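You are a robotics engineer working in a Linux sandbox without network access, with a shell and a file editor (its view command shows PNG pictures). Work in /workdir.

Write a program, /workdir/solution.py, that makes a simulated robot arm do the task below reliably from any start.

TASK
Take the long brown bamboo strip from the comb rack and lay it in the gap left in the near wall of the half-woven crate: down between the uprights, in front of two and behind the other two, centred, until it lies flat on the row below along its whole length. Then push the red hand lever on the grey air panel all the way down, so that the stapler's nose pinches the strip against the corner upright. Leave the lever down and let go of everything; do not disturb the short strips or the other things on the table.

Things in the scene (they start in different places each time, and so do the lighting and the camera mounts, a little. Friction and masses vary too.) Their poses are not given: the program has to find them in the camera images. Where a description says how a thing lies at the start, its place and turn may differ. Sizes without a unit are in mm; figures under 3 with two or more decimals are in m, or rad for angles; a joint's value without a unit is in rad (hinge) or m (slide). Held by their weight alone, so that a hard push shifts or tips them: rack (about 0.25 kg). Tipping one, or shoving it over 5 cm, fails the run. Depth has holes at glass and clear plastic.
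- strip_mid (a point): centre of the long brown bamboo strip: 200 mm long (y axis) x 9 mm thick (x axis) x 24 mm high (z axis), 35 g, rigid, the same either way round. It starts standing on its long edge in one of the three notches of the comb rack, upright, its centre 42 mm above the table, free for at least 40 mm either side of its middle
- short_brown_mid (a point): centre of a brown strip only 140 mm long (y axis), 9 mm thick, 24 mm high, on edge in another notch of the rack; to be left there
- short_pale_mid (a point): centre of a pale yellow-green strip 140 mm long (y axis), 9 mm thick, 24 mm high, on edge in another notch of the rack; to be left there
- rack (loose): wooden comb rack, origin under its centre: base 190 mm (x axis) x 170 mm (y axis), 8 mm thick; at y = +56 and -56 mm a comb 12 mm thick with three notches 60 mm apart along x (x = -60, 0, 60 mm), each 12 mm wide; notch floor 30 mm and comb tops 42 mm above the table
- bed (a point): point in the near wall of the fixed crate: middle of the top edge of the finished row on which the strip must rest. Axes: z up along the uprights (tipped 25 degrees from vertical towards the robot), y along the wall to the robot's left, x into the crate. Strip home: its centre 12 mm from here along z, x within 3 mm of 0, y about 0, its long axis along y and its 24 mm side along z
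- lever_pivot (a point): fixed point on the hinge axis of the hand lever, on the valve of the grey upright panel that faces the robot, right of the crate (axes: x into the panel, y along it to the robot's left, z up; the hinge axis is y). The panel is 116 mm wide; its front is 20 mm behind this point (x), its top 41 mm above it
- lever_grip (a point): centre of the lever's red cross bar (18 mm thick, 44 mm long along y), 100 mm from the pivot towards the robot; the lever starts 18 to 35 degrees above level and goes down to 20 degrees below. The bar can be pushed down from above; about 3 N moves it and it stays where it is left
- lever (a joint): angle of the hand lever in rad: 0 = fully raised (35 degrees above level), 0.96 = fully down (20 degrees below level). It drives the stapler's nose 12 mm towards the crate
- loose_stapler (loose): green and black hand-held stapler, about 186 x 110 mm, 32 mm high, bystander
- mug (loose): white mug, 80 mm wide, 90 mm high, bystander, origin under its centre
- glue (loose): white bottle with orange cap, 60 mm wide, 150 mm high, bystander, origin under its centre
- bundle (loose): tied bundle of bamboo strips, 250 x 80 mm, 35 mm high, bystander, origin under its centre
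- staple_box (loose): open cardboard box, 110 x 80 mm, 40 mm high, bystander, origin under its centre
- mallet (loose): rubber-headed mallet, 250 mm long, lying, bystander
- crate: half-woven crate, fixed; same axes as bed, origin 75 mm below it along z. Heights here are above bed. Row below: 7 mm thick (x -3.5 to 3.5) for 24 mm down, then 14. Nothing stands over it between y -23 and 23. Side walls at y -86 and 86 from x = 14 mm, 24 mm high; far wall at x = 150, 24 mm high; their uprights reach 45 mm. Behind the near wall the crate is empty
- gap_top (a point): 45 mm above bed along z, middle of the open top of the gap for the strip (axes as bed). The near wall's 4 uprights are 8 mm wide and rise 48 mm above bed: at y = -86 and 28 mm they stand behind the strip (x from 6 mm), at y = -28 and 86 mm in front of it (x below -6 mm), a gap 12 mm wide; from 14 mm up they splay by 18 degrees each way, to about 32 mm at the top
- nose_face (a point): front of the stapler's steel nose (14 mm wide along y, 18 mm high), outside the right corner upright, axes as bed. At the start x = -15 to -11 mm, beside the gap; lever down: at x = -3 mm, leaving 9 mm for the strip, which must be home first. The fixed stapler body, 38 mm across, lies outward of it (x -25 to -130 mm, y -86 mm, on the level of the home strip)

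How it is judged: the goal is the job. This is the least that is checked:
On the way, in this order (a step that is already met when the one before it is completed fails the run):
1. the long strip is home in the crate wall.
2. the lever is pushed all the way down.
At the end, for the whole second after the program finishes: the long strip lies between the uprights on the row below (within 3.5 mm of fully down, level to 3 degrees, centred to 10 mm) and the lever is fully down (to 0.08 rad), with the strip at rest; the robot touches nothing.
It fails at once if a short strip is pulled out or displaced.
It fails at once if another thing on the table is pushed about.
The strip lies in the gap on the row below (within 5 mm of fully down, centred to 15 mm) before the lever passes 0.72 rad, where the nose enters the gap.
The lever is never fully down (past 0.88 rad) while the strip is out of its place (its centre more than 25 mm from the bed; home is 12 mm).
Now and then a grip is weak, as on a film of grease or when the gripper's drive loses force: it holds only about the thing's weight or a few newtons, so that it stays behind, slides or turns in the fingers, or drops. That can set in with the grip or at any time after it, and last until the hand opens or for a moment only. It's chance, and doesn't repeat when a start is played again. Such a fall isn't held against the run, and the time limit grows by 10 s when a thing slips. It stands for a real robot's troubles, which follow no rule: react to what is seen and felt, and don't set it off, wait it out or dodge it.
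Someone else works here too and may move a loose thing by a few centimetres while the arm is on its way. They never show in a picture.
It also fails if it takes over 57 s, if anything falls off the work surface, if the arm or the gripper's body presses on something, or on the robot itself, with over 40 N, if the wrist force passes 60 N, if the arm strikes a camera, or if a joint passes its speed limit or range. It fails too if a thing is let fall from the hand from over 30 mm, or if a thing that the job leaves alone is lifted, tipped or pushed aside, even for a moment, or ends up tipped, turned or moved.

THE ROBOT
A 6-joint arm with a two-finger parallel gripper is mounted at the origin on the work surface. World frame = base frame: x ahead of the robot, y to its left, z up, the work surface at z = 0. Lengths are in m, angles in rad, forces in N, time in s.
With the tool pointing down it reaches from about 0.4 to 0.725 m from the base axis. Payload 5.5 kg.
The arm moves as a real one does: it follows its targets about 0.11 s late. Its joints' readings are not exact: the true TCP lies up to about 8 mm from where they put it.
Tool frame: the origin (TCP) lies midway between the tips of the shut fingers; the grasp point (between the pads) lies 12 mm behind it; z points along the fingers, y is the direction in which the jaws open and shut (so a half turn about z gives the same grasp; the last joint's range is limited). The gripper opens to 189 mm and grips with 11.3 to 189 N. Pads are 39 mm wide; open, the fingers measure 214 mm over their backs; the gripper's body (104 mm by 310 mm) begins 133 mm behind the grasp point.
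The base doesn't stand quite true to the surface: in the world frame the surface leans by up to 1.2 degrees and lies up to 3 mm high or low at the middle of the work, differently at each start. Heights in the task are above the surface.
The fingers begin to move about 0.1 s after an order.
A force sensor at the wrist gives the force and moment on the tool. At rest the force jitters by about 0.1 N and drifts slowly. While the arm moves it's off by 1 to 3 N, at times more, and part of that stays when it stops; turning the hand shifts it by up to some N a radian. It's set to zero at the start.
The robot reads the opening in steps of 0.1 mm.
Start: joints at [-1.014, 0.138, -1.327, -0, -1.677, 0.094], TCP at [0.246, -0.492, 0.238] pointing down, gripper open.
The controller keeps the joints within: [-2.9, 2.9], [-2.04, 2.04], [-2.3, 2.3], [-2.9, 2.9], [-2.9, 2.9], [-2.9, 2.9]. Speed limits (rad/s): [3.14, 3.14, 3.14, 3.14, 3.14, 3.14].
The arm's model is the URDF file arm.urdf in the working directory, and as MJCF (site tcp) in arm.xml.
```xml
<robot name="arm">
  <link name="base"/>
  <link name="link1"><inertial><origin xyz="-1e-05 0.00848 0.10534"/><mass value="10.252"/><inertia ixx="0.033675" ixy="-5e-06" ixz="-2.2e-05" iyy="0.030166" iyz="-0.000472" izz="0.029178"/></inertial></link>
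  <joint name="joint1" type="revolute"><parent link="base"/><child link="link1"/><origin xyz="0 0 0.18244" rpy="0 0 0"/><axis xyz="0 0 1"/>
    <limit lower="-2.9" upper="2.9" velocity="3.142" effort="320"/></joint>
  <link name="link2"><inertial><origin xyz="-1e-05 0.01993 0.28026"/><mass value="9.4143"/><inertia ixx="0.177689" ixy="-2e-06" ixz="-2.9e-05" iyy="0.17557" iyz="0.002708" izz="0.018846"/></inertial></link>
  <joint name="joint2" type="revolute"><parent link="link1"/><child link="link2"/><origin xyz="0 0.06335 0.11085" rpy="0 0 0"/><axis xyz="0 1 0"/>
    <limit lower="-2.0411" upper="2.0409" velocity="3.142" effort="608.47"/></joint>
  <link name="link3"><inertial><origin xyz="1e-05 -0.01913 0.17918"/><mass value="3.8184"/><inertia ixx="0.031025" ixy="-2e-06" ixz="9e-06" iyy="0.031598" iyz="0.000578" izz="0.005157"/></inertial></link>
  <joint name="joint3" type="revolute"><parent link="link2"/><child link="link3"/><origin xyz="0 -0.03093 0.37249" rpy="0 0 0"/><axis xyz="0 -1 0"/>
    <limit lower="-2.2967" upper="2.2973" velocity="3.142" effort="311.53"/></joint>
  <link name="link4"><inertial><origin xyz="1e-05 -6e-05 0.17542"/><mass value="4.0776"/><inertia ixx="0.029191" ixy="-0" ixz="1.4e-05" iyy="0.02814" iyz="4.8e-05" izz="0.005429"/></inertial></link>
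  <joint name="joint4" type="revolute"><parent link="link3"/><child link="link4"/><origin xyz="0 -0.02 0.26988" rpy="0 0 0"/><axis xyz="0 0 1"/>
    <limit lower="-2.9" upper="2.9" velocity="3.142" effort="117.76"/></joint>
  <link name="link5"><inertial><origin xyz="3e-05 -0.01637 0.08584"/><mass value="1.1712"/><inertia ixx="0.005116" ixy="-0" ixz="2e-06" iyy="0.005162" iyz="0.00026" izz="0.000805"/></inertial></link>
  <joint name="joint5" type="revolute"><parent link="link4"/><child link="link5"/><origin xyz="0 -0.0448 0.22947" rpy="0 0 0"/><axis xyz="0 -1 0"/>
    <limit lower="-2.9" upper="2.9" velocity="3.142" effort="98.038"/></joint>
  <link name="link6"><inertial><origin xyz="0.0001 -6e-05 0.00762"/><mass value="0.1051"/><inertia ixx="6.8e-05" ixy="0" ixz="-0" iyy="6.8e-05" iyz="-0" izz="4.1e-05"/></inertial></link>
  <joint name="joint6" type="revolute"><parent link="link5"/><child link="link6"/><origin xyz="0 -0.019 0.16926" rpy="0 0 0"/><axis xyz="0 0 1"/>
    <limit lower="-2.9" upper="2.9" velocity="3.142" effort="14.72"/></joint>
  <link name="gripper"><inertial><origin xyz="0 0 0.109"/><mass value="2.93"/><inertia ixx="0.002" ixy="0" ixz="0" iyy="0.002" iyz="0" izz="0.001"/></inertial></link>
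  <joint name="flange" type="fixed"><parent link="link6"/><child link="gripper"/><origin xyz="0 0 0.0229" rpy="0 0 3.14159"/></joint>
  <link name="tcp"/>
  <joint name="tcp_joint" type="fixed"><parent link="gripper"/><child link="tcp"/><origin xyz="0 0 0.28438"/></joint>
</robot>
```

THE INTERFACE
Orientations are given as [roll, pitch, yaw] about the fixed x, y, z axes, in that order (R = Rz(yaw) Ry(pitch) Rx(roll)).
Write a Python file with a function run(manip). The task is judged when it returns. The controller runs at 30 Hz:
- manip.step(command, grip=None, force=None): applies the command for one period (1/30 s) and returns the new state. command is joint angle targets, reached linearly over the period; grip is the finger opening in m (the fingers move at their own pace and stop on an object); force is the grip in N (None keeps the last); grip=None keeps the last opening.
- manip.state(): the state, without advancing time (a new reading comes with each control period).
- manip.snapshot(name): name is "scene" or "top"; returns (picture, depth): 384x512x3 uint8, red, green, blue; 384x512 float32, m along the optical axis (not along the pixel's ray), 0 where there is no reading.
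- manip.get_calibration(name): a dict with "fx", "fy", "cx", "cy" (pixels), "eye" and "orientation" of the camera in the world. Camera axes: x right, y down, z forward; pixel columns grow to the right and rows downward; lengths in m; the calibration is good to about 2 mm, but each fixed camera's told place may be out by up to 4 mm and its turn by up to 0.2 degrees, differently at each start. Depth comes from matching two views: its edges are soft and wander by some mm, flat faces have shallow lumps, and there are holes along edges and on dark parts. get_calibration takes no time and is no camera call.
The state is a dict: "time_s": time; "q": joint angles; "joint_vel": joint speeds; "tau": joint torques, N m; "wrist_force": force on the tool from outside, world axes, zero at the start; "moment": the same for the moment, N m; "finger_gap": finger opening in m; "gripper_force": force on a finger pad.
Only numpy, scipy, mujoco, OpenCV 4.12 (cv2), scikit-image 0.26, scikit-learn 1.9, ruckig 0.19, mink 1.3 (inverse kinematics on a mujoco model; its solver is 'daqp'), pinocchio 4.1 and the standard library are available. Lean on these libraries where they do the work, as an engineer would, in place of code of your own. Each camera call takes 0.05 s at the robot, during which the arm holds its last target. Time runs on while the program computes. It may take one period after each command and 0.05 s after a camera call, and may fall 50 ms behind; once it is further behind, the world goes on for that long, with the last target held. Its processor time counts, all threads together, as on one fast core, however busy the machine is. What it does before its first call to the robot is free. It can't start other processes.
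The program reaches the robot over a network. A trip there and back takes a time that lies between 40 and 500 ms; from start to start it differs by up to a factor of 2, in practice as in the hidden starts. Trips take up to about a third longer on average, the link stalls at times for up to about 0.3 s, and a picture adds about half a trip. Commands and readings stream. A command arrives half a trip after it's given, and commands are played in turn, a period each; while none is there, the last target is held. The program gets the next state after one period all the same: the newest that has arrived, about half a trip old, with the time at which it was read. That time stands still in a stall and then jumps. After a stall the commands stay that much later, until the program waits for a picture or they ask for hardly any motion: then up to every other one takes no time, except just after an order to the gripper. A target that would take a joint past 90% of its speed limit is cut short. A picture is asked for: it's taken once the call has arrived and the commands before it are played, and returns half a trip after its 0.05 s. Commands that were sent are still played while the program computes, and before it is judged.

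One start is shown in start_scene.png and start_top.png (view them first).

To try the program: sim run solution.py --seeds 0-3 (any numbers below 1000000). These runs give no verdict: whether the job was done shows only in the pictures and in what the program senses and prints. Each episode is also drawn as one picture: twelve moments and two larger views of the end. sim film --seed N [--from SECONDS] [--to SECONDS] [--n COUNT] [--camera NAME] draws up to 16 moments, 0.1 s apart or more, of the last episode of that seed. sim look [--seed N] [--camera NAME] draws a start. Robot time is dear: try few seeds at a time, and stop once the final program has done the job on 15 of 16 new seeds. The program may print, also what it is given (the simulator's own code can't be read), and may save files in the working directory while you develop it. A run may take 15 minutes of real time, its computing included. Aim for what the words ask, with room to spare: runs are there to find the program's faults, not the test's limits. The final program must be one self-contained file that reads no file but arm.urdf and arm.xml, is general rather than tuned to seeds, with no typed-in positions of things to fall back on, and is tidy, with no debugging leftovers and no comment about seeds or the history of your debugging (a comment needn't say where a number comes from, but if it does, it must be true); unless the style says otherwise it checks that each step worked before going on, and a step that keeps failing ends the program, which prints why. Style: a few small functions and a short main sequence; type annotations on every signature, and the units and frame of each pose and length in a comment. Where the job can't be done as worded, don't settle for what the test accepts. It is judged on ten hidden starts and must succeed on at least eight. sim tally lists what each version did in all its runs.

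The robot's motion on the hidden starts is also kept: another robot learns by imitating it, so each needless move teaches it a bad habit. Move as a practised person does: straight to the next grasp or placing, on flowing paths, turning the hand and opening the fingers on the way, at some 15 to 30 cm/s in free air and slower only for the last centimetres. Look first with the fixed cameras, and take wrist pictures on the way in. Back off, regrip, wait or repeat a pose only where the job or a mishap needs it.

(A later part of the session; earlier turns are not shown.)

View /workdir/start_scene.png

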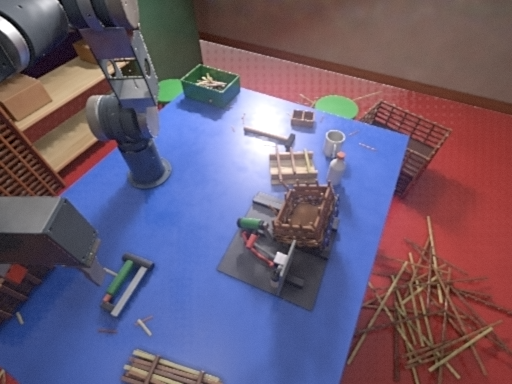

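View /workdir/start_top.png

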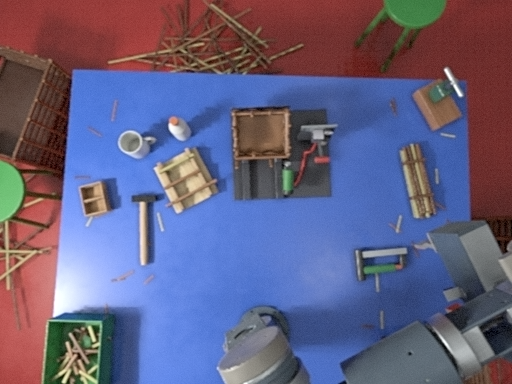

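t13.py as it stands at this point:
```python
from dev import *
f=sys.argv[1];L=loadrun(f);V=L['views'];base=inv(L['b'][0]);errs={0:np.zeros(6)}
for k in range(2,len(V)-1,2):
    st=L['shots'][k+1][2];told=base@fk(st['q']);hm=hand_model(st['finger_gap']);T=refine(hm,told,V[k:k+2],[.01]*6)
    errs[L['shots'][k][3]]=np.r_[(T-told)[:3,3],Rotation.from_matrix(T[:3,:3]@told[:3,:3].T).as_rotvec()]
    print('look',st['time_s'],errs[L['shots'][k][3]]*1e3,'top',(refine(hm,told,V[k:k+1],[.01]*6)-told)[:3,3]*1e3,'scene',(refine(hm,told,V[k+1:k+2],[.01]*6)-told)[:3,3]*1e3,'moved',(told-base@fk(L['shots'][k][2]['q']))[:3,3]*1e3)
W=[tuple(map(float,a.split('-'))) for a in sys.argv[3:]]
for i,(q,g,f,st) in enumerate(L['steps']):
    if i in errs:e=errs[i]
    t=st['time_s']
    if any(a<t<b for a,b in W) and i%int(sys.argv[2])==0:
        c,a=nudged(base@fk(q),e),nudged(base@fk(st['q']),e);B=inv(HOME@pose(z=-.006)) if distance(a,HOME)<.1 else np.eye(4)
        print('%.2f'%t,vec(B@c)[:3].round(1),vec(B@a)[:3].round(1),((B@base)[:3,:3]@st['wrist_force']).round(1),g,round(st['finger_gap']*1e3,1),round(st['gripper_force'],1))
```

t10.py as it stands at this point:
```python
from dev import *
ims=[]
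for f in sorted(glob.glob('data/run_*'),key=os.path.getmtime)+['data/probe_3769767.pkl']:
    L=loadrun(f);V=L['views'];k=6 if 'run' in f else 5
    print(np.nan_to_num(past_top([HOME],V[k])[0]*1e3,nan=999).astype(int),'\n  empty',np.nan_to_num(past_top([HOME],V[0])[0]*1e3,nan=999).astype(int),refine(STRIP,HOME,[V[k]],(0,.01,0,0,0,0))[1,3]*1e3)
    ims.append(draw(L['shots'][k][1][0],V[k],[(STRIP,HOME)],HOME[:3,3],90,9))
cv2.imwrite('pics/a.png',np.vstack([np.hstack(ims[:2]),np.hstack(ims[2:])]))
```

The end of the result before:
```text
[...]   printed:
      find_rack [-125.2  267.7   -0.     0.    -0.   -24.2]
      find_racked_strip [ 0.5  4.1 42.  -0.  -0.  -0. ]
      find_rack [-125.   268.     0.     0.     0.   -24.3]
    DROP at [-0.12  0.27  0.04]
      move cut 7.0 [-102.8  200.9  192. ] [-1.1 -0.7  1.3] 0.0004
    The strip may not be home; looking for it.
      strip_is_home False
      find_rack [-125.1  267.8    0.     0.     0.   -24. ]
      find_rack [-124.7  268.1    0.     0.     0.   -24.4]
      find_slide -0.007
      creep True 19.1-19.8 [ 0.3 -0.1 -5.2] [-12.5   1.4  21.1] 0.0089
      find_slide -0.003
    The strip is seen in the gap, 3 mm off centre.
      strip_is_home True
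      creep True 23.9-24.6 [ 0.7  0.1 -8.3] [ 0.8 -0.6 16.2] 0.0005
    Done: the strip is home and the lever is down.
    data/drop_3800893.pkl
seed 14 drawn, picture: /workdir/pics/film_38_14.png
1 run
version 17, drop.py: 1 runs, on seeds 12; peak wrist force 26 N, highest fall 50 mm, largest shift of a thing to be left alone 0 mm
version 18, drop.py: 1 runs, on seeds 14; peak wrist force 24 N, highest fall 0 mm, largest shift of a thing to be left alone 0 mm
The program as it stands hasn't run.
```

```bash
cd /workdir && python3 t13.py data/drop_3643102.pkl 1 17.4-18.9 28.7-29.9| grep -v look; echo; python3 t13.py data/drop_3800893.pkl 1 5.2-7.0 | grep -v look
```

```text
17.43 [-255.9  257.4   44.1] [-256.   257.4   45.3] [-0.7  0.1  0.3] 0.04 40.0 0.0
17.47 [-255.9  257.4   44.1] [-255.9  257.4   45.1] [-0.9  0.1  0.6] 0.04 40.0 0.0
17.50 [-255.9  257.4   44.1] [-255.9  257.4   44.8] [-0.8  0.1  0.1] 0.04 40.0 0.0
17.52 [-255.9  257.4   44.1] [-255.9  257.4   44.6] [-0.5  0.4  0.3] 0.04 40.0 0.0
17.56 [-255.9  257.4   44.1] [-255.9  257.4   44.4] [-0.4  0.5  0. ] 0 40.0 0.0
17.59 [-255.9  257.4   44.1] [-255.9  257.3   44.2] [-0.4  0.4  0.1] 0 40.0 0.0
17.63 [-255.9  257.4   44.1] [-255.9  257.3   44.1] [-0.3  0.2 -0. ] 0 40.0 0.0
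17.66 [-255.9  257.4   44.1] [-255.9  257.3   44.1] [-0.5  0.2  0.2] 0 40.0 0.0
17.69 [-255.9  257.4   44.1] [-255.9  257.3   44.1] [-0.4  0.1  0.4] 0 40.0 0.0
17.72 [-255.9  257.4   44.1] [-255.9  257.3   44.1] [-0.4 -0.   0.3] 0 40.0 0.0
17.76 [-255.9  257.4   44.1] [-255.9  257.4   44.1] [-0.4  0.2  0.5] 0 38.9 0.0
17.79 [-255.9  257.4   44.1] [-255.9  257.3   44.1] [-0.4  0.3  0.5] 0 33.5 0.0
17.82 [-255.9  257.4   44.1] [-255.9  257.4   44.1] [ 0.1 -0.2  0.4] 0 25.8 0.1
17.86 [-255.9  257.4   44.1] [-255.9  257.3   44.1] [-0.7 -0.3  0.5] 0 23.9 20.0
17.90 [-255.9  257.4   44.1] [-255.8  257.4   44.1] [-0.4  0.2  0.4] 0 23.9 20.0
17.93 [-255.9  257.4   44.2] [-255.9  257.3   44.1] [-0.3  0.2  0.5] 0 23.9 20.0
17.96 [-255.8  257.6   44.8] [-255.8  257.4   44.1] [-0.4  0.2  0.3] 0 23.9 20.0
17.99 [-255.5  258.    46.5] [-255.9  257.4   44.1] [-0.5  0.1  0.4] 0 23.9 20.0
18.02 [-255.   258.9   49.6] [-255.8  257.3   44.1] [-0.5  0.3  0.5] 0 23.9 20.0
18.06 [-253.7  261.    52.9] [-255.9  257.4   44.1] [-0.5  0.2  0.2] 0 23.9 8.2
18.08 [-253.9  260.8   54.2] [-255.9  257.3   44.1] [-0.5  0.2  0.4] 0 24.0 3.8
18.12 [-254.3  260.4   55.1] [-255.9  257.4   44.1] [-0.3  0.1  0.3] 0 24.0 2.8
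18.17 [-254.6  260.1   56.1] [-255.9  257.3   44.1] [-0.3  0.2  0.4] 0 24.0 2.5
18.20 [-254.9  259.8   57.2] [-255.9  257.3   44.1] [-0.2  0.5  0.1] 0 24.0 2.4
18.23 [-255.1  259.6   58.4] [-256.1  256.9   44.2] [ 0.8  0.9 -2.3] 0 24.0 2.4
18.26 [-255.3  259.4   59.6] [-256.4  256.4   44.6] [-0.6 -0.1 -2.1] 0 24.0 2.4
18.29 [-255.4  259.2   60.9] [-256.5  256.2   46. ] [-0.4  0.3 -1.5] 0 24.0 2.4
18.32 [-255.6  259.    62.4] [-256.4  256.2   47.6] [-0.2  0.2 -0.1] 0 23.9 2.4
18.37 [-255.7  258.8   64.3] [-256.2  256.4   49.9] [ 0.2  0.8 -0.3] 0 23.8 2.0
18.40 [-255.8  258.7   66.6] [-256.   256.6   51.7] [-0.9  0.4  2.5] 0 17.4 1.6
18.43 [-255.9  258.6   69.6] [-255.9  256.8   53.1] [-1.2  0.  -0.1] 0 10.3 0.0
18.46 [-256.   258.4   73.3] [-255.8  256.9   54.9] [-0.4  0.6 -0. ] 0 5.1 0.0
18.50 [-255.9  258.3   77.8] [-255.6  257.    57.1] [-0.4  1.2 -0.6] 0 2.2 0.0
18.52 [-255.8  258.    83. ] [-255.6  257.    58.6] [-0.4  0.4  0.1] 0 1.2 0.0
18.56 [-255.5  257.6   88.6] [-255.5  257.1   60.6] [-0.7 -0.4  0. ] 0 0.7 0.0
18.60 [-255.   257.    94.7] [-255.4  257.1   63.5] [-0.8 -0.4  0.2] 0 0.4 0.0
18.62 [-254.3  256.2  100.9] [-255.4  257.1   64.7] [-1.  -0.6 -0.6] 0 0.4 0.0
18.65 [-253.6  255.4  107. ] [-255.3  257.    67.6] [-0.3 -0.8 -2.1] 0 0.4 0.0
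18.68 [-252.7  254.2  113.1] [-255.2  257.    70.9] [-0.2 -0.3 -1.7] 0 0.4 0.0
18.72 [-251.8  253.   118.8] [-255.2  256.8   75. ] [-0.2  1.2 -1. ] 0 0.4 0.0
18.76 [-251.   251.9  124. ] [-255.1  256.7   81.1] [-0.7  0.8 -0.7] 0 0.4 0.0
18.78 [-250.2  250.8  128.7] [-255.   256.6   85.1] [ 0.8  1.7 -0.6] 0 0.4 0.0
18.83 [-249.4  249.6  132.6] [-254.9  256.4   93.7] [0.3 2.3 0. ] 0 0.4 0.0
18.86 [-248.6  248.6  135.8] [-254.8  256.3   98.2] [ 0.2  2.2 -0.3] 0 0.4 0.0
18.89 [-247.9  247.7  138.2] [-254.7  256.   104.2] [-1.4  0.9  0.2] 0 0.4 0.0
28.72 [-255.9  258.    44.4] [-256.3  258.4   45.6] [-0.3  0.5 -0. ] 0.04 40.0 0.0
28.76 [-255.9  258.    44.4] [-256.3  258.4   45.3] [-0.4  0.7  0.5] 0.04 40.0 0.0
28.79 [-255.9  258.    44.4] [-256.2  258.3   45. ] [-0.2  0.4  0.6] 0.04 40.0 0.0
28.82 [-255.9  258.1   44.4] [-256.2  258.2   44.8] [-0.5  0.3  0.3] 0.04 40.0 0.0
28.84 [-255.9  258.1   44.4] [-256.2  258.2   44.6] [-0.3  0.   0.5] 0 40.0 0.0
28.89 [-255.9  258.1   44.4] [-256.1  258.2   44.4] [-0.7  0.3  0.4] 0 40.0 0.0
28.92 [-255.9  258.1   44.4] [-256.1  258.1   44.4] [-0.3  0.3  0.4] 0 40.0 0.0
28.95 [-256.   258.1   44.4] [-256.1  258.1   44.4] [-0.4  0.4  0.1] 0 40.0 0.0
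28.98 [-256.   258.1   44.4] [-256.   258.1   44.4] [-0.3  0.4  0.4] 0 40.0 0.0
29.02 [-256.   258.1   44.4] [-256.   258.1   44.3] [-0.2  0.4  0.4] 0 40.0 0.0
29.05 [-256.   258.1   44.4] [-256.   258.1   44.3] [-0.3  0.5  0.5] 0 39.6 0.0
29.08 [-256.   258.1   44.4] [-256.   258.1   44.3] [-0.3  0.7  0.4] 0 35.1 0.0
29.08 [-256.   258.1   44.4] [-256.   258.1   44.3] [-0.3  0.7  0.4] 0 35.1 0.0
29.08 [-256.   258.1   44.4] [-256.   258.1   44.3] [-0.3  0.7  0.4] 0 35.1 0.0
29.08 [-256.   258.1   44.4] [-256.   258.1   44.3] [-0.3  0.7  0.4] 0 35.1 0.0
29.08 [-256.   258.1   44.4] [-256.   258.1   44.3] [-0.3  0.7  0.4] 0 35.1 0.0
29.08 [-256.   258.1   44.4] [-256.   258.1   44.3] [-0.3  0.7  0.4] 0 35.1 0.0
29.08 [-256.   258.1   44.4] [-256.   258.1   44.3] [-0.3  0.7  0.4] 0 35.1 0.0
29.08 [-256.   258.1   44.4] [-256.   258.1   44.3] [-0.3  0.7  0.4] 0 35.1 0.0
29.35 [-256.   258.1   44.4] [-256.   258.1   44.3] [-0.3  0.4  0.4] 0 23.9 19.9
29.38 [-256.   258.1   44.4] [-256.   258.1   44.3] [-0.5  0.5  0.3] 0 23.9 19.9
29.41 [-255.9  258.1   44.4] [-256.   258.1   44.3] [-0.4  0.5  0.6] 0 23.9 19.9
29.44 [-255.8  258.2   45.1] [-256.   258.1   44.4] [-0.4  0.4  0.4] 0 23.9 19.9
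29.48 [-255.6  258.6   46.7] [-256.   258.1   44.4] [-0.5  0.7  0.4] 0 23.9 19.9
29.52 [-255.   259.5   49.8] [-256.   258.1   44.4] [-0.4  0.5  0.3] 0 23.9 19.9
29.56 [-253.8  261.6   53.1] [-256.   258.1   44.4] [-0.5  0.6  0.4] 0 23.9 19.9
29.59 [-254.   261.5   54.4] [-256.   258.1   44.4] [-0.4  0.7  0.4] 0 23.9 19.9
29.61 [-254.3  261.1   55.3] [-256.   258.1   44.3] [-0.3  0.5  0.5] 0 23.9 19.9
29.64 [-254.6  260.8   56.3] [-256.   258.1   44.3] [-0.6  0.4  0.2] 0 23.9 19.9
29.68 [-254.9  260.5   57.4] [-256.   258.1   44.3] [-0.3  0.4  0.5] 0 23.9 19.9
29.69 [-255.1  260.2   58.6] [-256.   258.1   44.3] [-0.4  0.6  0.3] 0 23.9 19.9
29.73 [-255.3  260.    59.8] [-256.   258.1   44.4] [-0.7  0.6  0.4] 0 23.9 19.9
29.78 [-255.5  259.8   61.2] [-256.   258.1   44.3] [-0.3  0.7  0.4] 0 23.9 19.9
29.80 [-255.6  259.6   62.7] [-256.   258.    44.4] [0.4 1.7 0.2] 0 23.9 19.9
29.83 [-255.7  259.5   64.5] [-256.4  257.3   44.6] [-0.5 -0.1 -2.2] 0 23.9 19.9
29.87 [-255.8  259.4   66.9] [-256.6  256.9   45.8] [-1.1 -0.3 -1.3] 0 23.9 19.9

5.22 [-122.5  271.7   36.2] [-122.9  272.    37.6] [-0.2 -0.2 -1. ] 0 40.0 0.0
5.25 [-122.5  271.7   36.2] [-122.8  271.9   36.8] [ 0.2  0.2 -1.1] 0 40.0 0.0
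5.27 [-122.5  271.7   36.2] [-122.8  271.9   36.6] [-0.3  0.1 -1.2] 0 40.0 0.0
5.32 [-122.5  271.7   36.2] [-122.7  271.9   36.2] [ 0.1  0.4 -0.3] 0 39.6 0.0
5.34 [-122.5  271.7   36.2] [-122.7  271.9   36.2] [ 0.1  0.2 -0.6] 0 36.6 0.0
5.38 [-122.5  271.7   36.2] [-122.6  271.9   36.2] [ 0.2  0.1 -0.2] 0 29.8 0.0
5.42 [-122.5  271.8   36.2] [-122.6  271.9   36.2] [ 0.1 -0.1 -0.2] 0 19.2 0.0
5.45 [-122.5  271.8   36.2] [-122.6  271.8   36.2] [-0.2  0.  -0.2] 0 10.3 0.1
5.48 [-122.5  271.8   36.2] [-122.6  271.8   36.2] [-0.7  0.  -0.7] 0 8.9 19.8
5.52 [-122.5  271.8   36.2] [-122.6  271.9   36.2] [ 0.   0.  -0.4] 0 8.9 20.0
5.55 [-122.5  271.8   36.3] [-122.6  271.9   36.2] [ 0.2  0.  -0.5] 0 8.9 20.0
5.58 [-122.4  271.8   36.9] [-122.6  271.8   36.2] [ 0.1  0.1 -0.6] 0.013 8.9 20.0
5.62 [-121.9  271.9   38.5] [-122.6  271.9   36.2] [-0.1  0.2 -0.6] 0.013 8.9 20.0
5.65 [-120.9  272.2   41.6] [-122.6  271.8   36.2] [-0.1  0.1 -0.8] 0.013 8.9 20.0
5.67 [-118.3  273.    45.2] [-122.6  271.9   36.2] [ 0.1  0.2 -0.6] 0.013 8.9 19.4
5.72 [-118.7  272.9   46.2] [-122.6  271.8   36.2] [-0.   0.  -0.4] 0.013 8.9 18.9
5.75 [-119.2  272.8   47.2] [-122.6  271.8   36.2] [-0.8  1.2 -0.4] 0.013 9.3 0.0
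5.78 [-119.7  272.7   48.2] [-122.5  271.6   36.2] [ 1.   0.4 -0.2] 0.013 11.2 0.0
5.82 [-120.1  272.6   49.3] [-123.2  271.4   36.4] [-1.2 -0.8 -3.2] 0.013 12.1 0.0
5.84 [-120.4  272.5   50.4] [-123.6  271.2   37. ] [-1.5 -0.4 -2.1] 0.013 12.4 0.0
5.88 [-120.7  272.5   51.7] [-123.7  271.1   38.5] [-0.8  1.3 -1.2] 0.013 12.7 0.0
5.92 [-121.   272.4   53. ] [-123.5  271.2   40.7] [-0.6  0.9 -0.8] 0.013 12.8 0.0
5.95 [-121.2  272.4   54.5] [-123.3  271.2   42.5] [-1.3  0.8 -0.4] 0.013 13.0 0.0
5.98 [-121.4  272.4   56.4] [-123.1  271.2   44.3] [-0.2  0.3 -0.3] 0.013 13.0 0.0
6.02 [-121.6  272.3   58.7] [-122.9  271.2   46.1] [-0.9  0.   0.7] 0.013 13.0 0.0
6.05 [-121.7  272.3   61.7] [-122.7  271.2   47.9] [ 0.  -0.7  0.3] 0.013 13.0 0.0
6.08 [-121.8  272.2   65.4] [-122.6  271.3   49.7] [ 0.6  0.6 -0.3] 0.013 13.0 0.0
6.12 [-121.9  272.1   69.9] [-122.5  271.2   51.6] [-0.6  0.6 -1.4] 0.013 13.0 0.0
6.15 [-122.   271.9   75.3] [-122.5  271.2   53.8] [-0.2  0.6 -2. ] 0.013 13.0 0.0
6.18 [-121.9  271.4   81.4] [-122.4  271.2   56.2] [ 1.1  1.1 -2.4] 0 13.0 0.0
6.22 [-121.9  270.7   88.3] [-122.4  271.1   59.2] [ 1.   0.1 -2.3] 0 13.0 0.0
6.25 [-121.7  269.7   96. ] [-122.4  271.1   62.8] [ 0.8  0.8 -2.8] 0 13.0 0.0
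6.28 [-121.5  268.6  104.3] [-122.4  271.    65.9] [-0.4  1.6 -3. ] 0 13.0 0.0
6.32 [-121.1  267.1  113.2] [-122.4  270.9   72. ] [-1.1  1.4 -2.6] 0 13.0 0.0
6.35 [-120.6  264.9  122.3] [-122.4  270.8   77.7] [-2.4  1.1 -1.7] 0 12.6 0.0
6.38 [-119.9  261.9  131.5] [-122.4  270.8   82.4] [-0.7  1.8 -2.2] 0 9.6 0.0
6.40 [-118.9  258.   140.3] [-122.3  270.5   87.6] [ 0.4  0.8 -2.2] 0 5.7 0.0
6.45 [-117.7  253.2  148.6] [-122.1  269.6   99. ] [ 1.5  2.5 -1.1] 0 2.0 0.0
6.48 [-116.3  247.7  156.2] [-121.8  268.6  107.3] [1.6 4.1 0.3] 0 0.9 0.0
6.52 [-114.8  241.6  162.8] [-121.3  266.7  116. ] [ 1.5  3.2 -1.1] 0 0.5 0.0
6.55 [-113.2  235.4  168.5] [-120.5  264.1  124.9] [1.2 2.9 1.2] 0 0.4 0.0
6.58 [-113.4  228.8  170.9] [-119.6  260.8  133.8] [0.1 2.2 2. ] 0 0.4 0.0
6.62 [-112.9  222.8  172.3] [-118.4  256.6  142.2] [0.3 1.8 2.4] 0 0.4 0.0
6.65 [-110.2  217.6  176.2] [-117.   251.8  150.1] [2.5 2.2 2.6] 0 0.4 0.0
6.68 [-108.7  212.6  179.4] [-115.5  246.3  157.3] [1.5 2.6 4.6] 0 0.4 0.0
6.71 [-107.4  208.2  182. ] [-114.6  241.9  161.8] [1.2 3.8 4.6] 0 0.4 0.0
6.75 [-106.2  204.4  184.1] [-112.5  234.6  168.5] [0.5 2.1 0.3] 0 0.4 0.0
6.78 [-105.3  201.3  185.8] [-110.6  228.8  173.6] [ 1.4  0.3 -2.6] 0 0.4 0.0
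6.81 [-104.5  198.7  187.1] [-109.3  224.6  177.2] [ 1.1 -0.1 -0.1] 0 0.4 0.0
6.84 [-103.9  196.8  188.2] [-107.9  219.2  181.2] [-0.7  0.  -1. ] 0 0.4 0.0
6.88 [-103.5  195.5  188.9] [-106.1  213.3  185.2] [-0.8 -2.  -0.7] 0 0.4 0.0
6.92 [-103.2  194.6  189.4] [-104.8  209.1  187.8] [ 0.3 -1.2  0.7] 0 0.4 0.0
6.95 [-103.1  194.2  189.7] [-103.7  205.5  189.9] [-0.3 -0.9 -0.4] 0 0.4 0.0
6.98 [-103.   194.1  189.9] [-102.8  202.5  191.5] [-0.4  0.5  1.3] 0 0.4 0.0
```

```bash
cd /workdir && md5sum solution.py && sim run solution.py --seeds 104-107; sim tally | tail -1
```

```text
ddc5b493ac1ce1260f73317b17c2ae69  solution.py
seed 104: ran (17.42 s, 0.61 s of it while the program computed)
  peaks (forces smoothed over 0.04 s; joint_speed as a share of its limit): {'wrist_N': 23.45, 'joint_speed': 0.41}
  printed:
    The strip is seen in the gap, 3 mm off centre.
    Done: the strip is home and the lever is down.
seed 105: ran (19.42 s, 0.61 s of it while the program computed)
  peaks (forces smoothed over 0.04 s; joint_speed as a share of its limit): {'wrist_N': 26.01, 'joint_speed': 0.43}
  printed:
    The strip is seen in the gap, 2 mm off centre.
    Done: the strip is home and the lever is down.
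seed 106: ran (18.02 s, 0.57 s of it while the program computed)
  peaks (forces smoothed over 0.04 s; joint_speed as a share of its limit): {'wrist_N': 25.63, 'joint_speed': 0.43}
  printed:
    The strip is seen in the gap, 4 mm off centre.
    Done: the strip is home and the lever is down.
seed 107: ran (20.55 s, 0.57 s of it while the program computed)
  peaks (forces smoothed over 0.04 s; joint_speed as a share of its limit): {'wrist_N': 26.49, 'joint_speed': 0.5}
  printed:
    The strip is seen in the gap, 0 mm off centre.
    Done: the strip is home and the lever is down.
seed 104 drawn, picture: /workdir/pics/film_42_104.png
seed 105 drawn, picture: /workdir/pics/film_42_105.png
seed 106 drawn, picture: /workdir/pics/film_42_106.png
seed 107 drawn, picture: /workdir/pics/film_42_107.png
4 run
version 19, solution.py as it stands: 4 runs, on seeds 104-107; peak wrist force 26 N, highest fall 0 mm, largest shift of a thing to be left alone 2 mm
```

```bash
cd /workdir && sim film --help; cat > t21.py <<'E'
import cv2,sys,glob,os,numpy as np
rows=[]
for s in sys.argv[1:]:
    im=cv2.imread(min(glob.glob(f'pics/film_*_{s}.png'),key=os.path.getmtime))
    top=im[775:935,230:430];sc=im[890:1110,810:1050]
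    a=cv2.resize(top,(500,400),interpolation=cv2.INTER_CUBIC);b=cv2.resize(sc,(436,400),interpolation=cv2.INTER_CUBIC)
    r=np.hstack([a,b]);cv2.putText(r,s,(5,25),0,.9,(0,255,255),2);rows.append(r)
cv2.imwrite('pics/a.png',np.vstack([np.hstack(rows[i:i+2]) for i in range(0,len(rows),2)]))
E
python3 t21.py 104 105 106 107
```

View /workdir/pics/a.png

```text
usage: sim film [-h] [--seed SEED] [--from START] [--to STOP] [--n N]
                [--camera CAMERA]

options:
  -h, --help       show this help message and exit
  --seed SEED
  --from START
  --to STOP
  --n N
  --camera CAMERA
```

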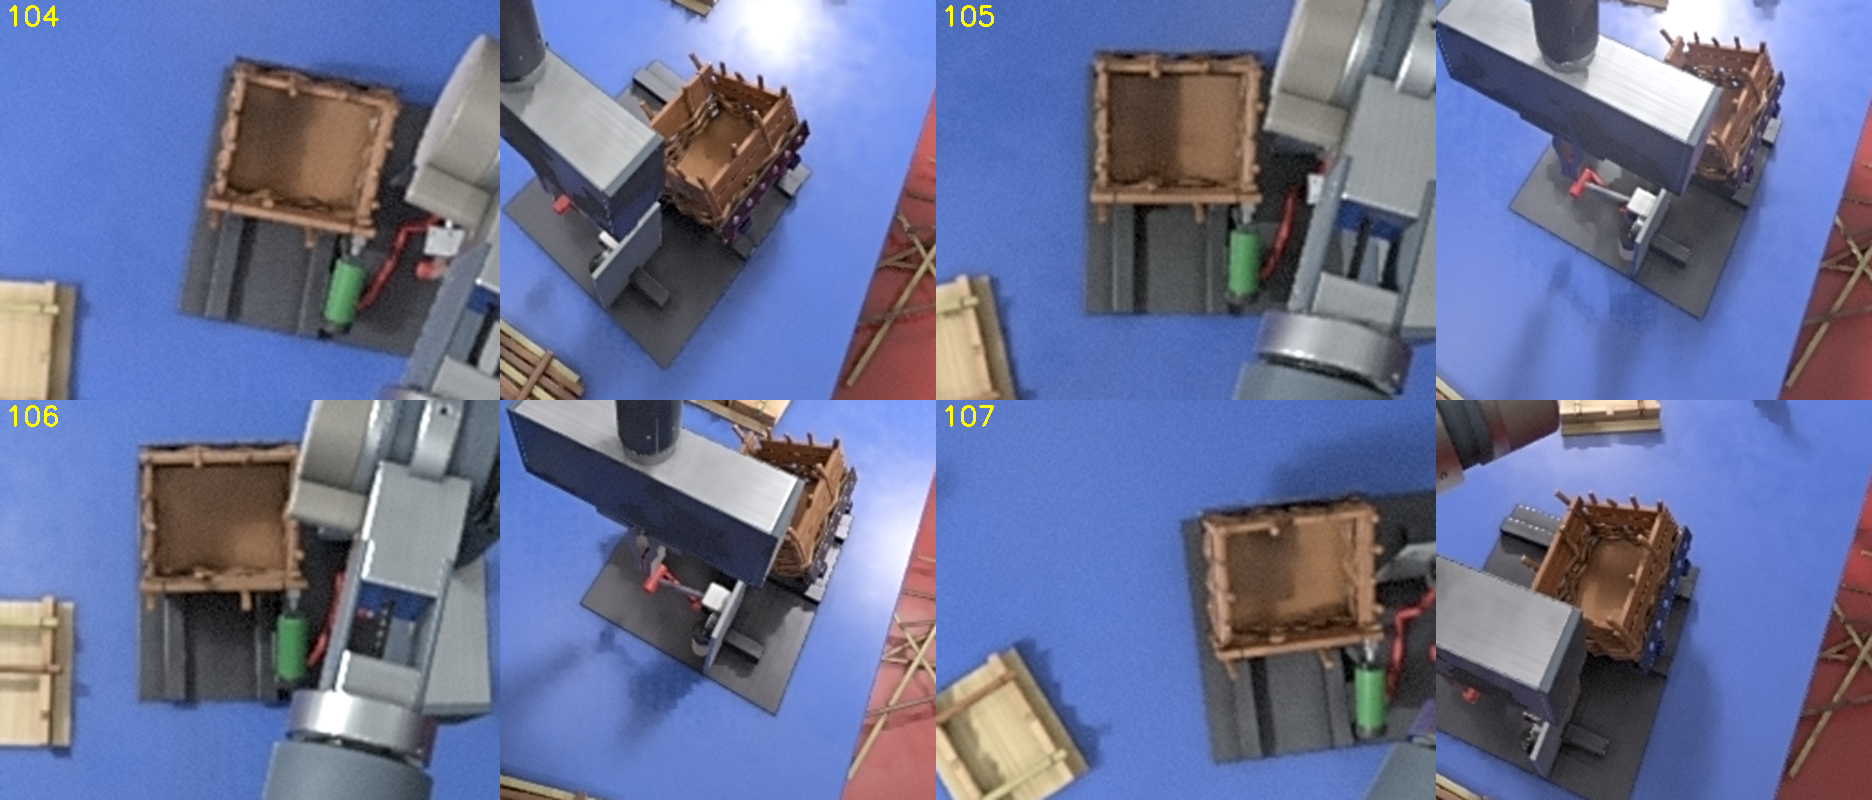

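```bash
cd /workdir && sim run solution.py --seeds 108-111; sim tally | tail -1; python3 t21.py 108 109 110 111
```

View /workdir/pics/a.png

```text
seed 108: ran (18.18 s, 0.45 s of it while the program computed)
  peaks (forces smoothed over 0.04 s; joint_speed as a share of its limit): {'wrist_N': 26.68, 'joint_speed': 0.42}
  printed:
    The strip is seen in the gap, 1 mm off centre.
    Done: the strip is home and the lever is down.
seed 109: ran (19.47 s, 0.55 s of it while the program computed)
  peaks (forces smoothed over 0.04 s; joint_speed as a share of its limit): {'wrist_N': 26.72, 'joint_speed': 0.41}
  printed:
    The strip is seen in the gap, 0 mm off centre.
    Done: the strip is home and the lever is down.
seed 110: ran (19.16 s, 0.59 s of it while the program computed)
  peaks (forces smoothed over 0.04 s; joint_speed as a share of its limit): {'wrist_N': 26.45, 'joint_speed': 0.44}
  printed:
    The strip is seen in the gap, 0 mm off centre.
    Done: the strip is home and the lever is down.
seed 111: ran (19.49 s, 0.61 s of it while the program computed)
  peaks (forces smoothed over 0.04 s; joint_speed as a share of its limit): {'wrist_N': 28.86, 'joint_speed': 0.43}
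  printed:
    The strip is seen in the gap, 2 mm off centre.
    Done: the strip is home and the lever is down.
seed 108 drawn, picture: /workdir/pics/film_46_108.png
seed 109 drawn, picture: /workdir/pics/film_46_109.png
seed 110 drawn, picture: /workdir/pics/film_46_110.png
seed 111 drawn, picture: /workdir/pics/film_46_111.png
4 run
version 19, solution.py as it stands: 8 runs, on seeds 104-111; peak wrist force 29 N, highest fall 0 mm, largest shift of a thing to be left alone 2 mm
```

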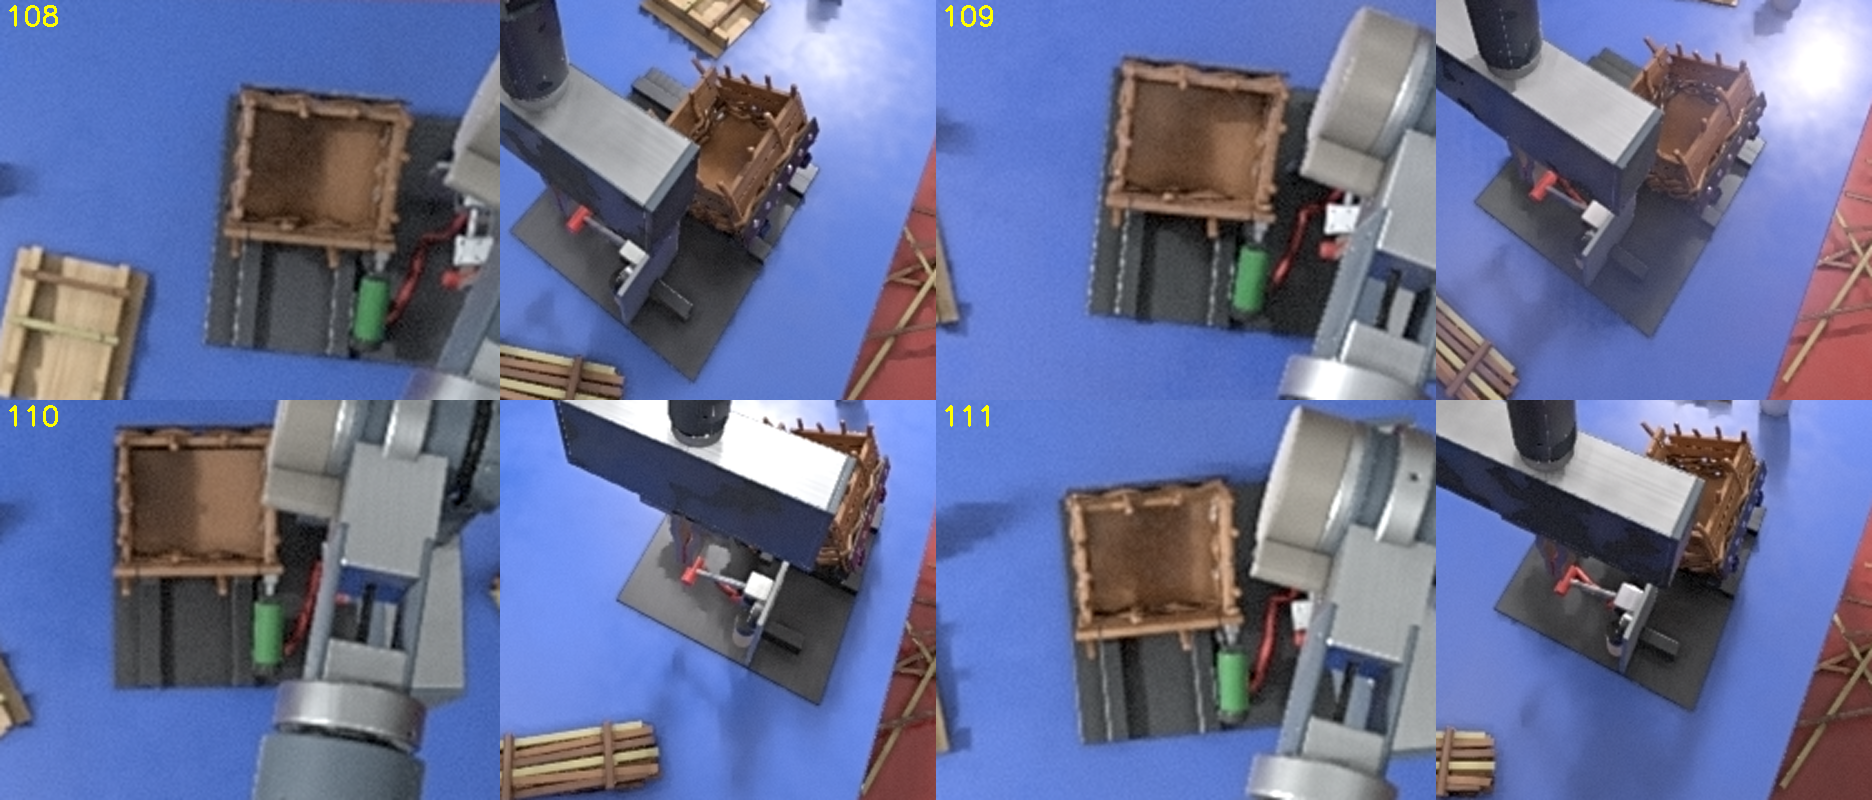

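```bash
cd /workdir && sim run solution.py --seeds 112-115; sim tally | tail -1; python3 t21.py 112 113 114 115
```

View /workdir/pics/a.png

```text
seed 112: ran (19.37 s, 0.58 s of it while the program computed)
  peaks (forces smoothed over 0.04 s; joint_speed as a share of its limit): {'wrist_N': 23.81, 'joint_speed': 0.39}
  printed:
    The strip is seen in the gap, 0 mm off centre.
    Done: the strip is home and the lever is down.
seed 113: ran (20.11 s, 0.48 s of it while the program computed)
  peaks (forces smoothed over 0.04 s; joint_speed as a share of its limit): {'wrist_N': 29.4, 'joint_speed': 0.43}
  printed:
    The strip is seen in the gap, 1 mm off centre.
    Done: the strip is home and the lever is down.
seed 114: ran (17.31 s, 0.54 s of it while the program computed)
  peaks (forces smoothed over 0.04 s; joint_speed as a share of its limit): {'wrist_N': 25.47, 'joint_speed': 0.47}
  printed:
    The strip is seen in the gap, 2 mm off centre.
    Done: the strip is home and the lever is down.
seed 115: ran (18.53 s, 0.59 s of it while the program computed)
  peaks (forces smoothed over 0.04 s; joint_speed as a share of its limit): {'wrist_N': 23.24, 'joint_speed': 0.52}
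  printed:
    The strip is seen in the gap, 1 mm off centre.
    Done: the strip is home and the lever is down.
seed 112 drawn, picture: /workdir/pics/film_50_112.png
seed 113 drawn, picture: /workdir/pics/film_50_113.png
seed 114 drawn, picture: /workdir/pics/film_50_114.png
seed 115 drawn, picture: /workdir/pics/film_50_115.png
4 run
version 19, solution.py as it stands: 12 runs, on seeds 104-115; peak wrist force 29 N, highest fall 0 mm, largest shift of a thing to be left alone 2 mm
```

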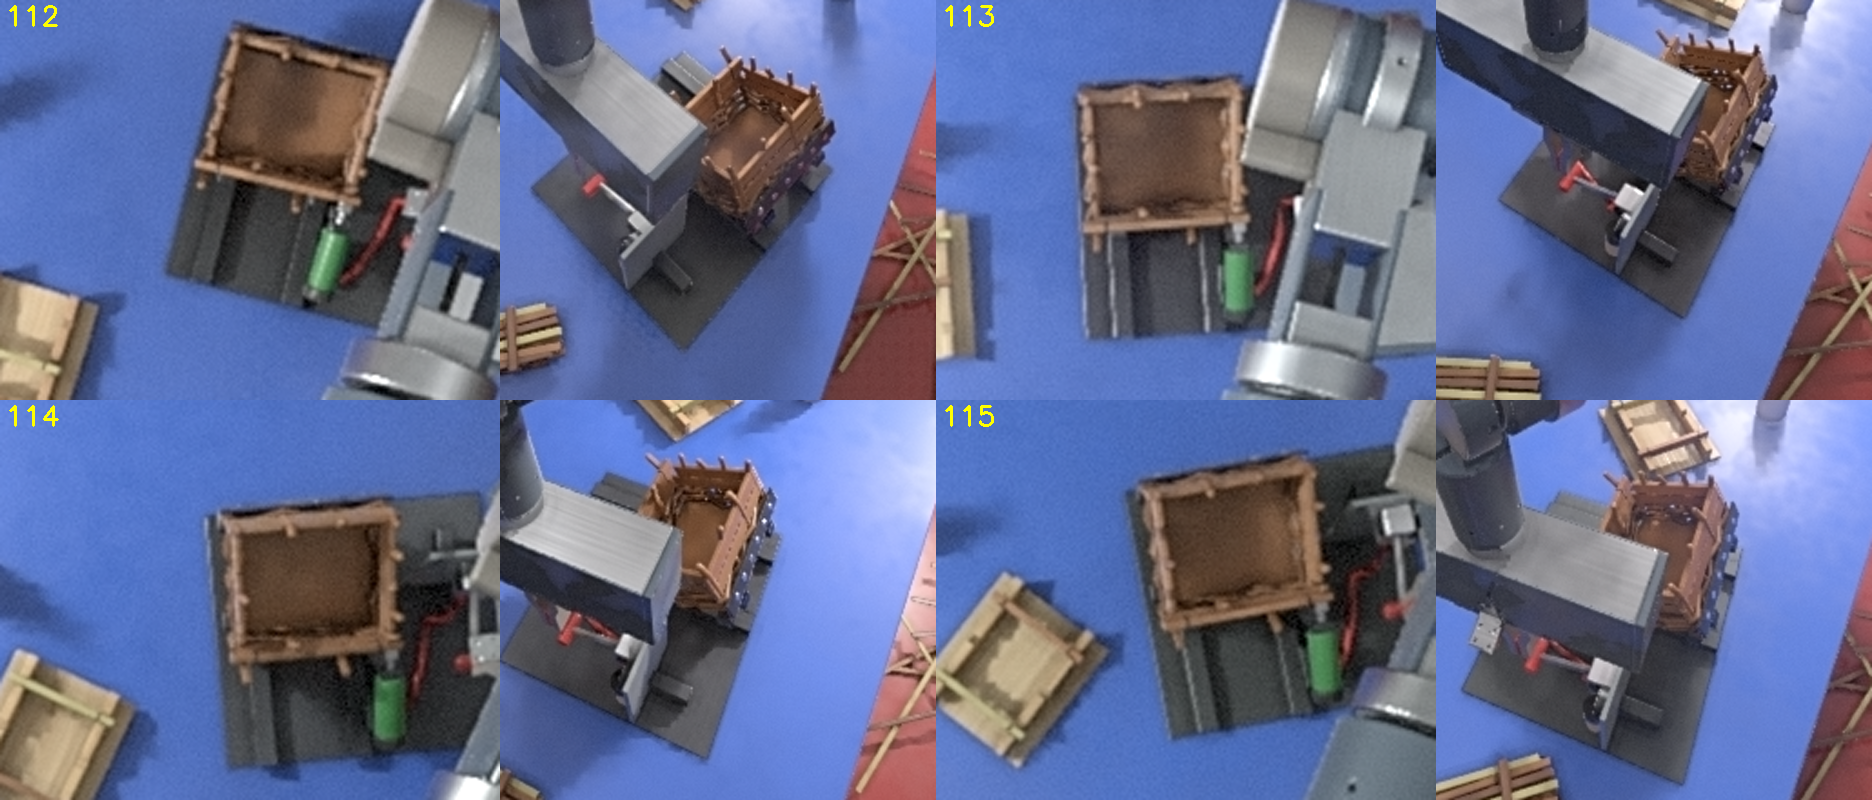

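```bash
cd /workdir && sim run solution.py --seeds 116-119; sim tally | tail -6; python3 t21.py 116 117 118 119; md5sum solution.py
```

View /workdir/pics/a.png

```text
seed 116: ran (18.05 s, 0.62 s of it while the program computed)
  peaks (forces smoothed over 0.04 s; joint_speed as a share of its limit): {'wrist_N': 23.01, 'joint_speed': 0.47}
  printed:
    The strip is seen in the gap, 2 mm off centre.
    Done: the strip is home and the lever is down.
seed 117: ran (17.88 s, 0.59 s of it while the program computed)
  peaks (forces smoothed over 0.04 s; joint_speed as a share of its limit): {'wrist_N': 24.03, 'joint_speed': 0.41}
  printed:
    The strip is seen in the gap, 1 mm off centre.
    Done: the strip is home and the lever is down.
seed 118: ran (18.35 s, 0.59 s of it while the program computed)
  peaks (forces smoothed over 0.04 s; joint_speed as a share of its limit): {'wrist_N': 24.77, 'joint_speed': 0.38}
  printed:
    The strip is seen in the gap, 0 mm off centre.
    Done: the strip is home and the lever is down.
seed 119: ran (18.84 s, 0.57 s of it while the program computed)
  peaks (forces smoothed over 0.04 s; joint_speed as a share of its limit): {'wrist_N': 26.8, 'joint_speed': 0.35}
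  printed:
    The strip is seen in the gap, 3 mm off centre.
    Done: the strip is home and the lever is down.
seed 116 drawn, picture: /workdir/pics/film_54_116.png
seed 117 drawn, picture: /workdir/pics/film_54_117.png
seed 118 drawn, picture: /workdir/pics/film_54_118.png
seed 119 drawn, picture: /workdir/pics/film_54_119.png
4 run
version 14, drop.py: 1 runs, on seeds 13; peak wrist force 4 N, highest fall 132 mm, largest shift of a thing to be left alone 0 mm
version 15, drop.py: 1 runs, on seeds 12; peak wrist force 30 N, highest fall 50 mm, largest shift of a thing to be left alone 13 mm
version 16, solution.py: 4 runs, on seeds 100-103; peak wrist force 26 N, highest fall 0 mm, largest shift of a thing to be left alone 2 mm
version 17, drop.py: 1 runs, on seeds 12; peak wrist force 26 N, highest fall 50 mm, largest shift of a thing to be left alone 0 mm
version 18, drop.py: 1 runs, on seeds 14; peak wrist force 24 N, highest fall 0 mm, largest shift of a thing to be left alone 0 mm
version 19, solution.py as it stands: 16 runs, on seeds 104-119; peak wrist force 29 N, highest fall 0 mm, largest shift of a thing to be left alone 2 mm
ddc5b493ac1ce1260f73317b17c2ae69  solution.py
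```

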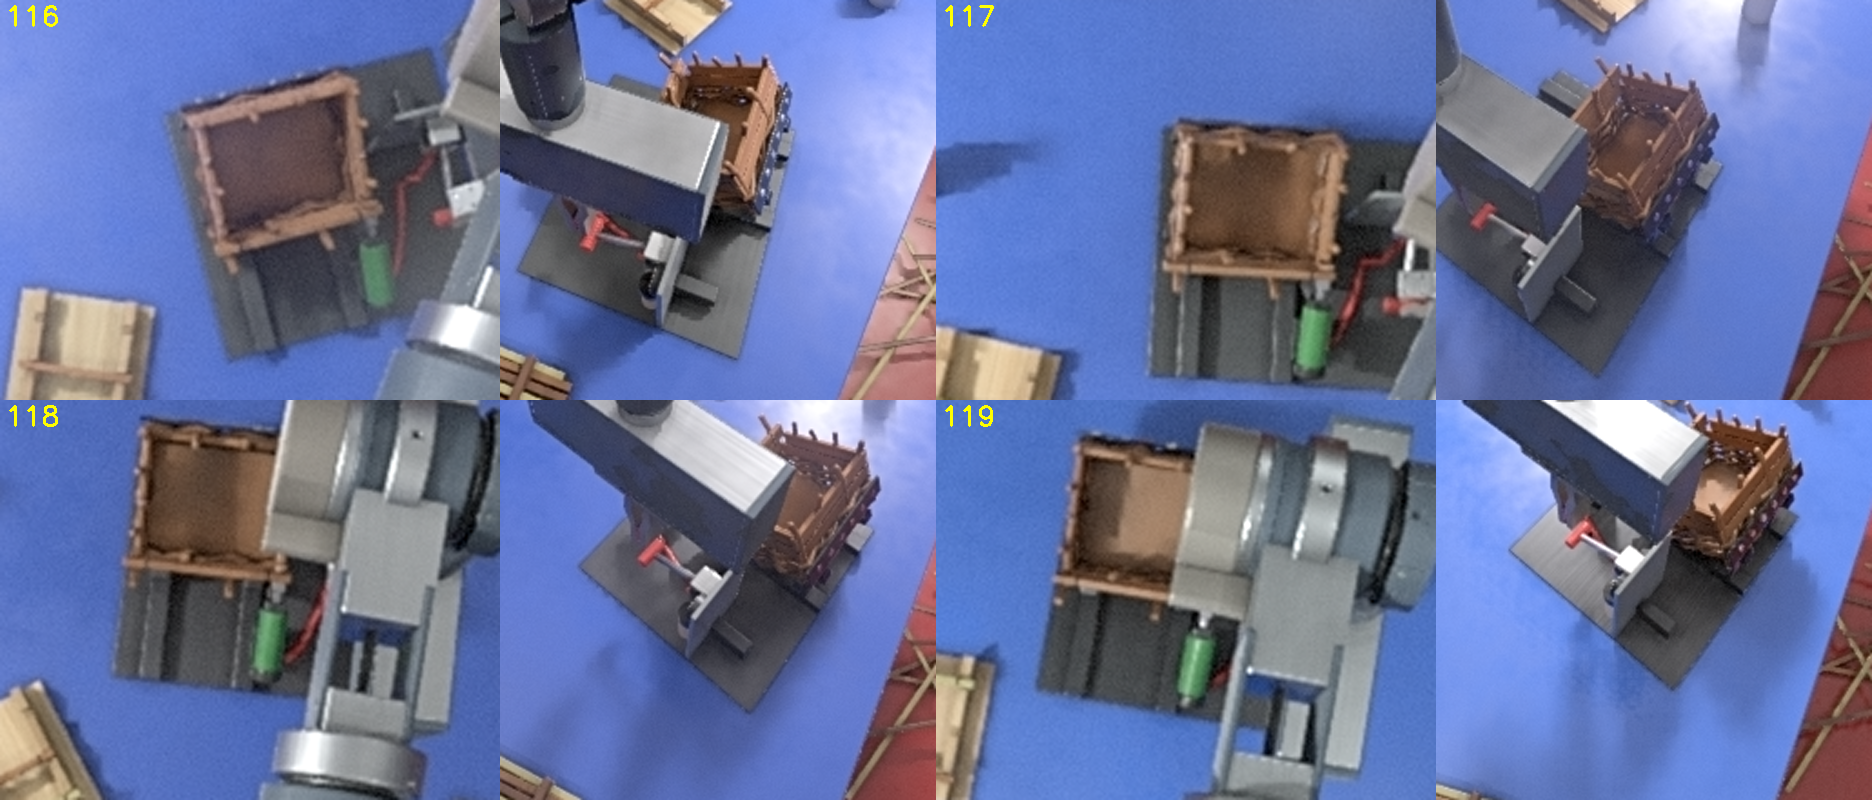

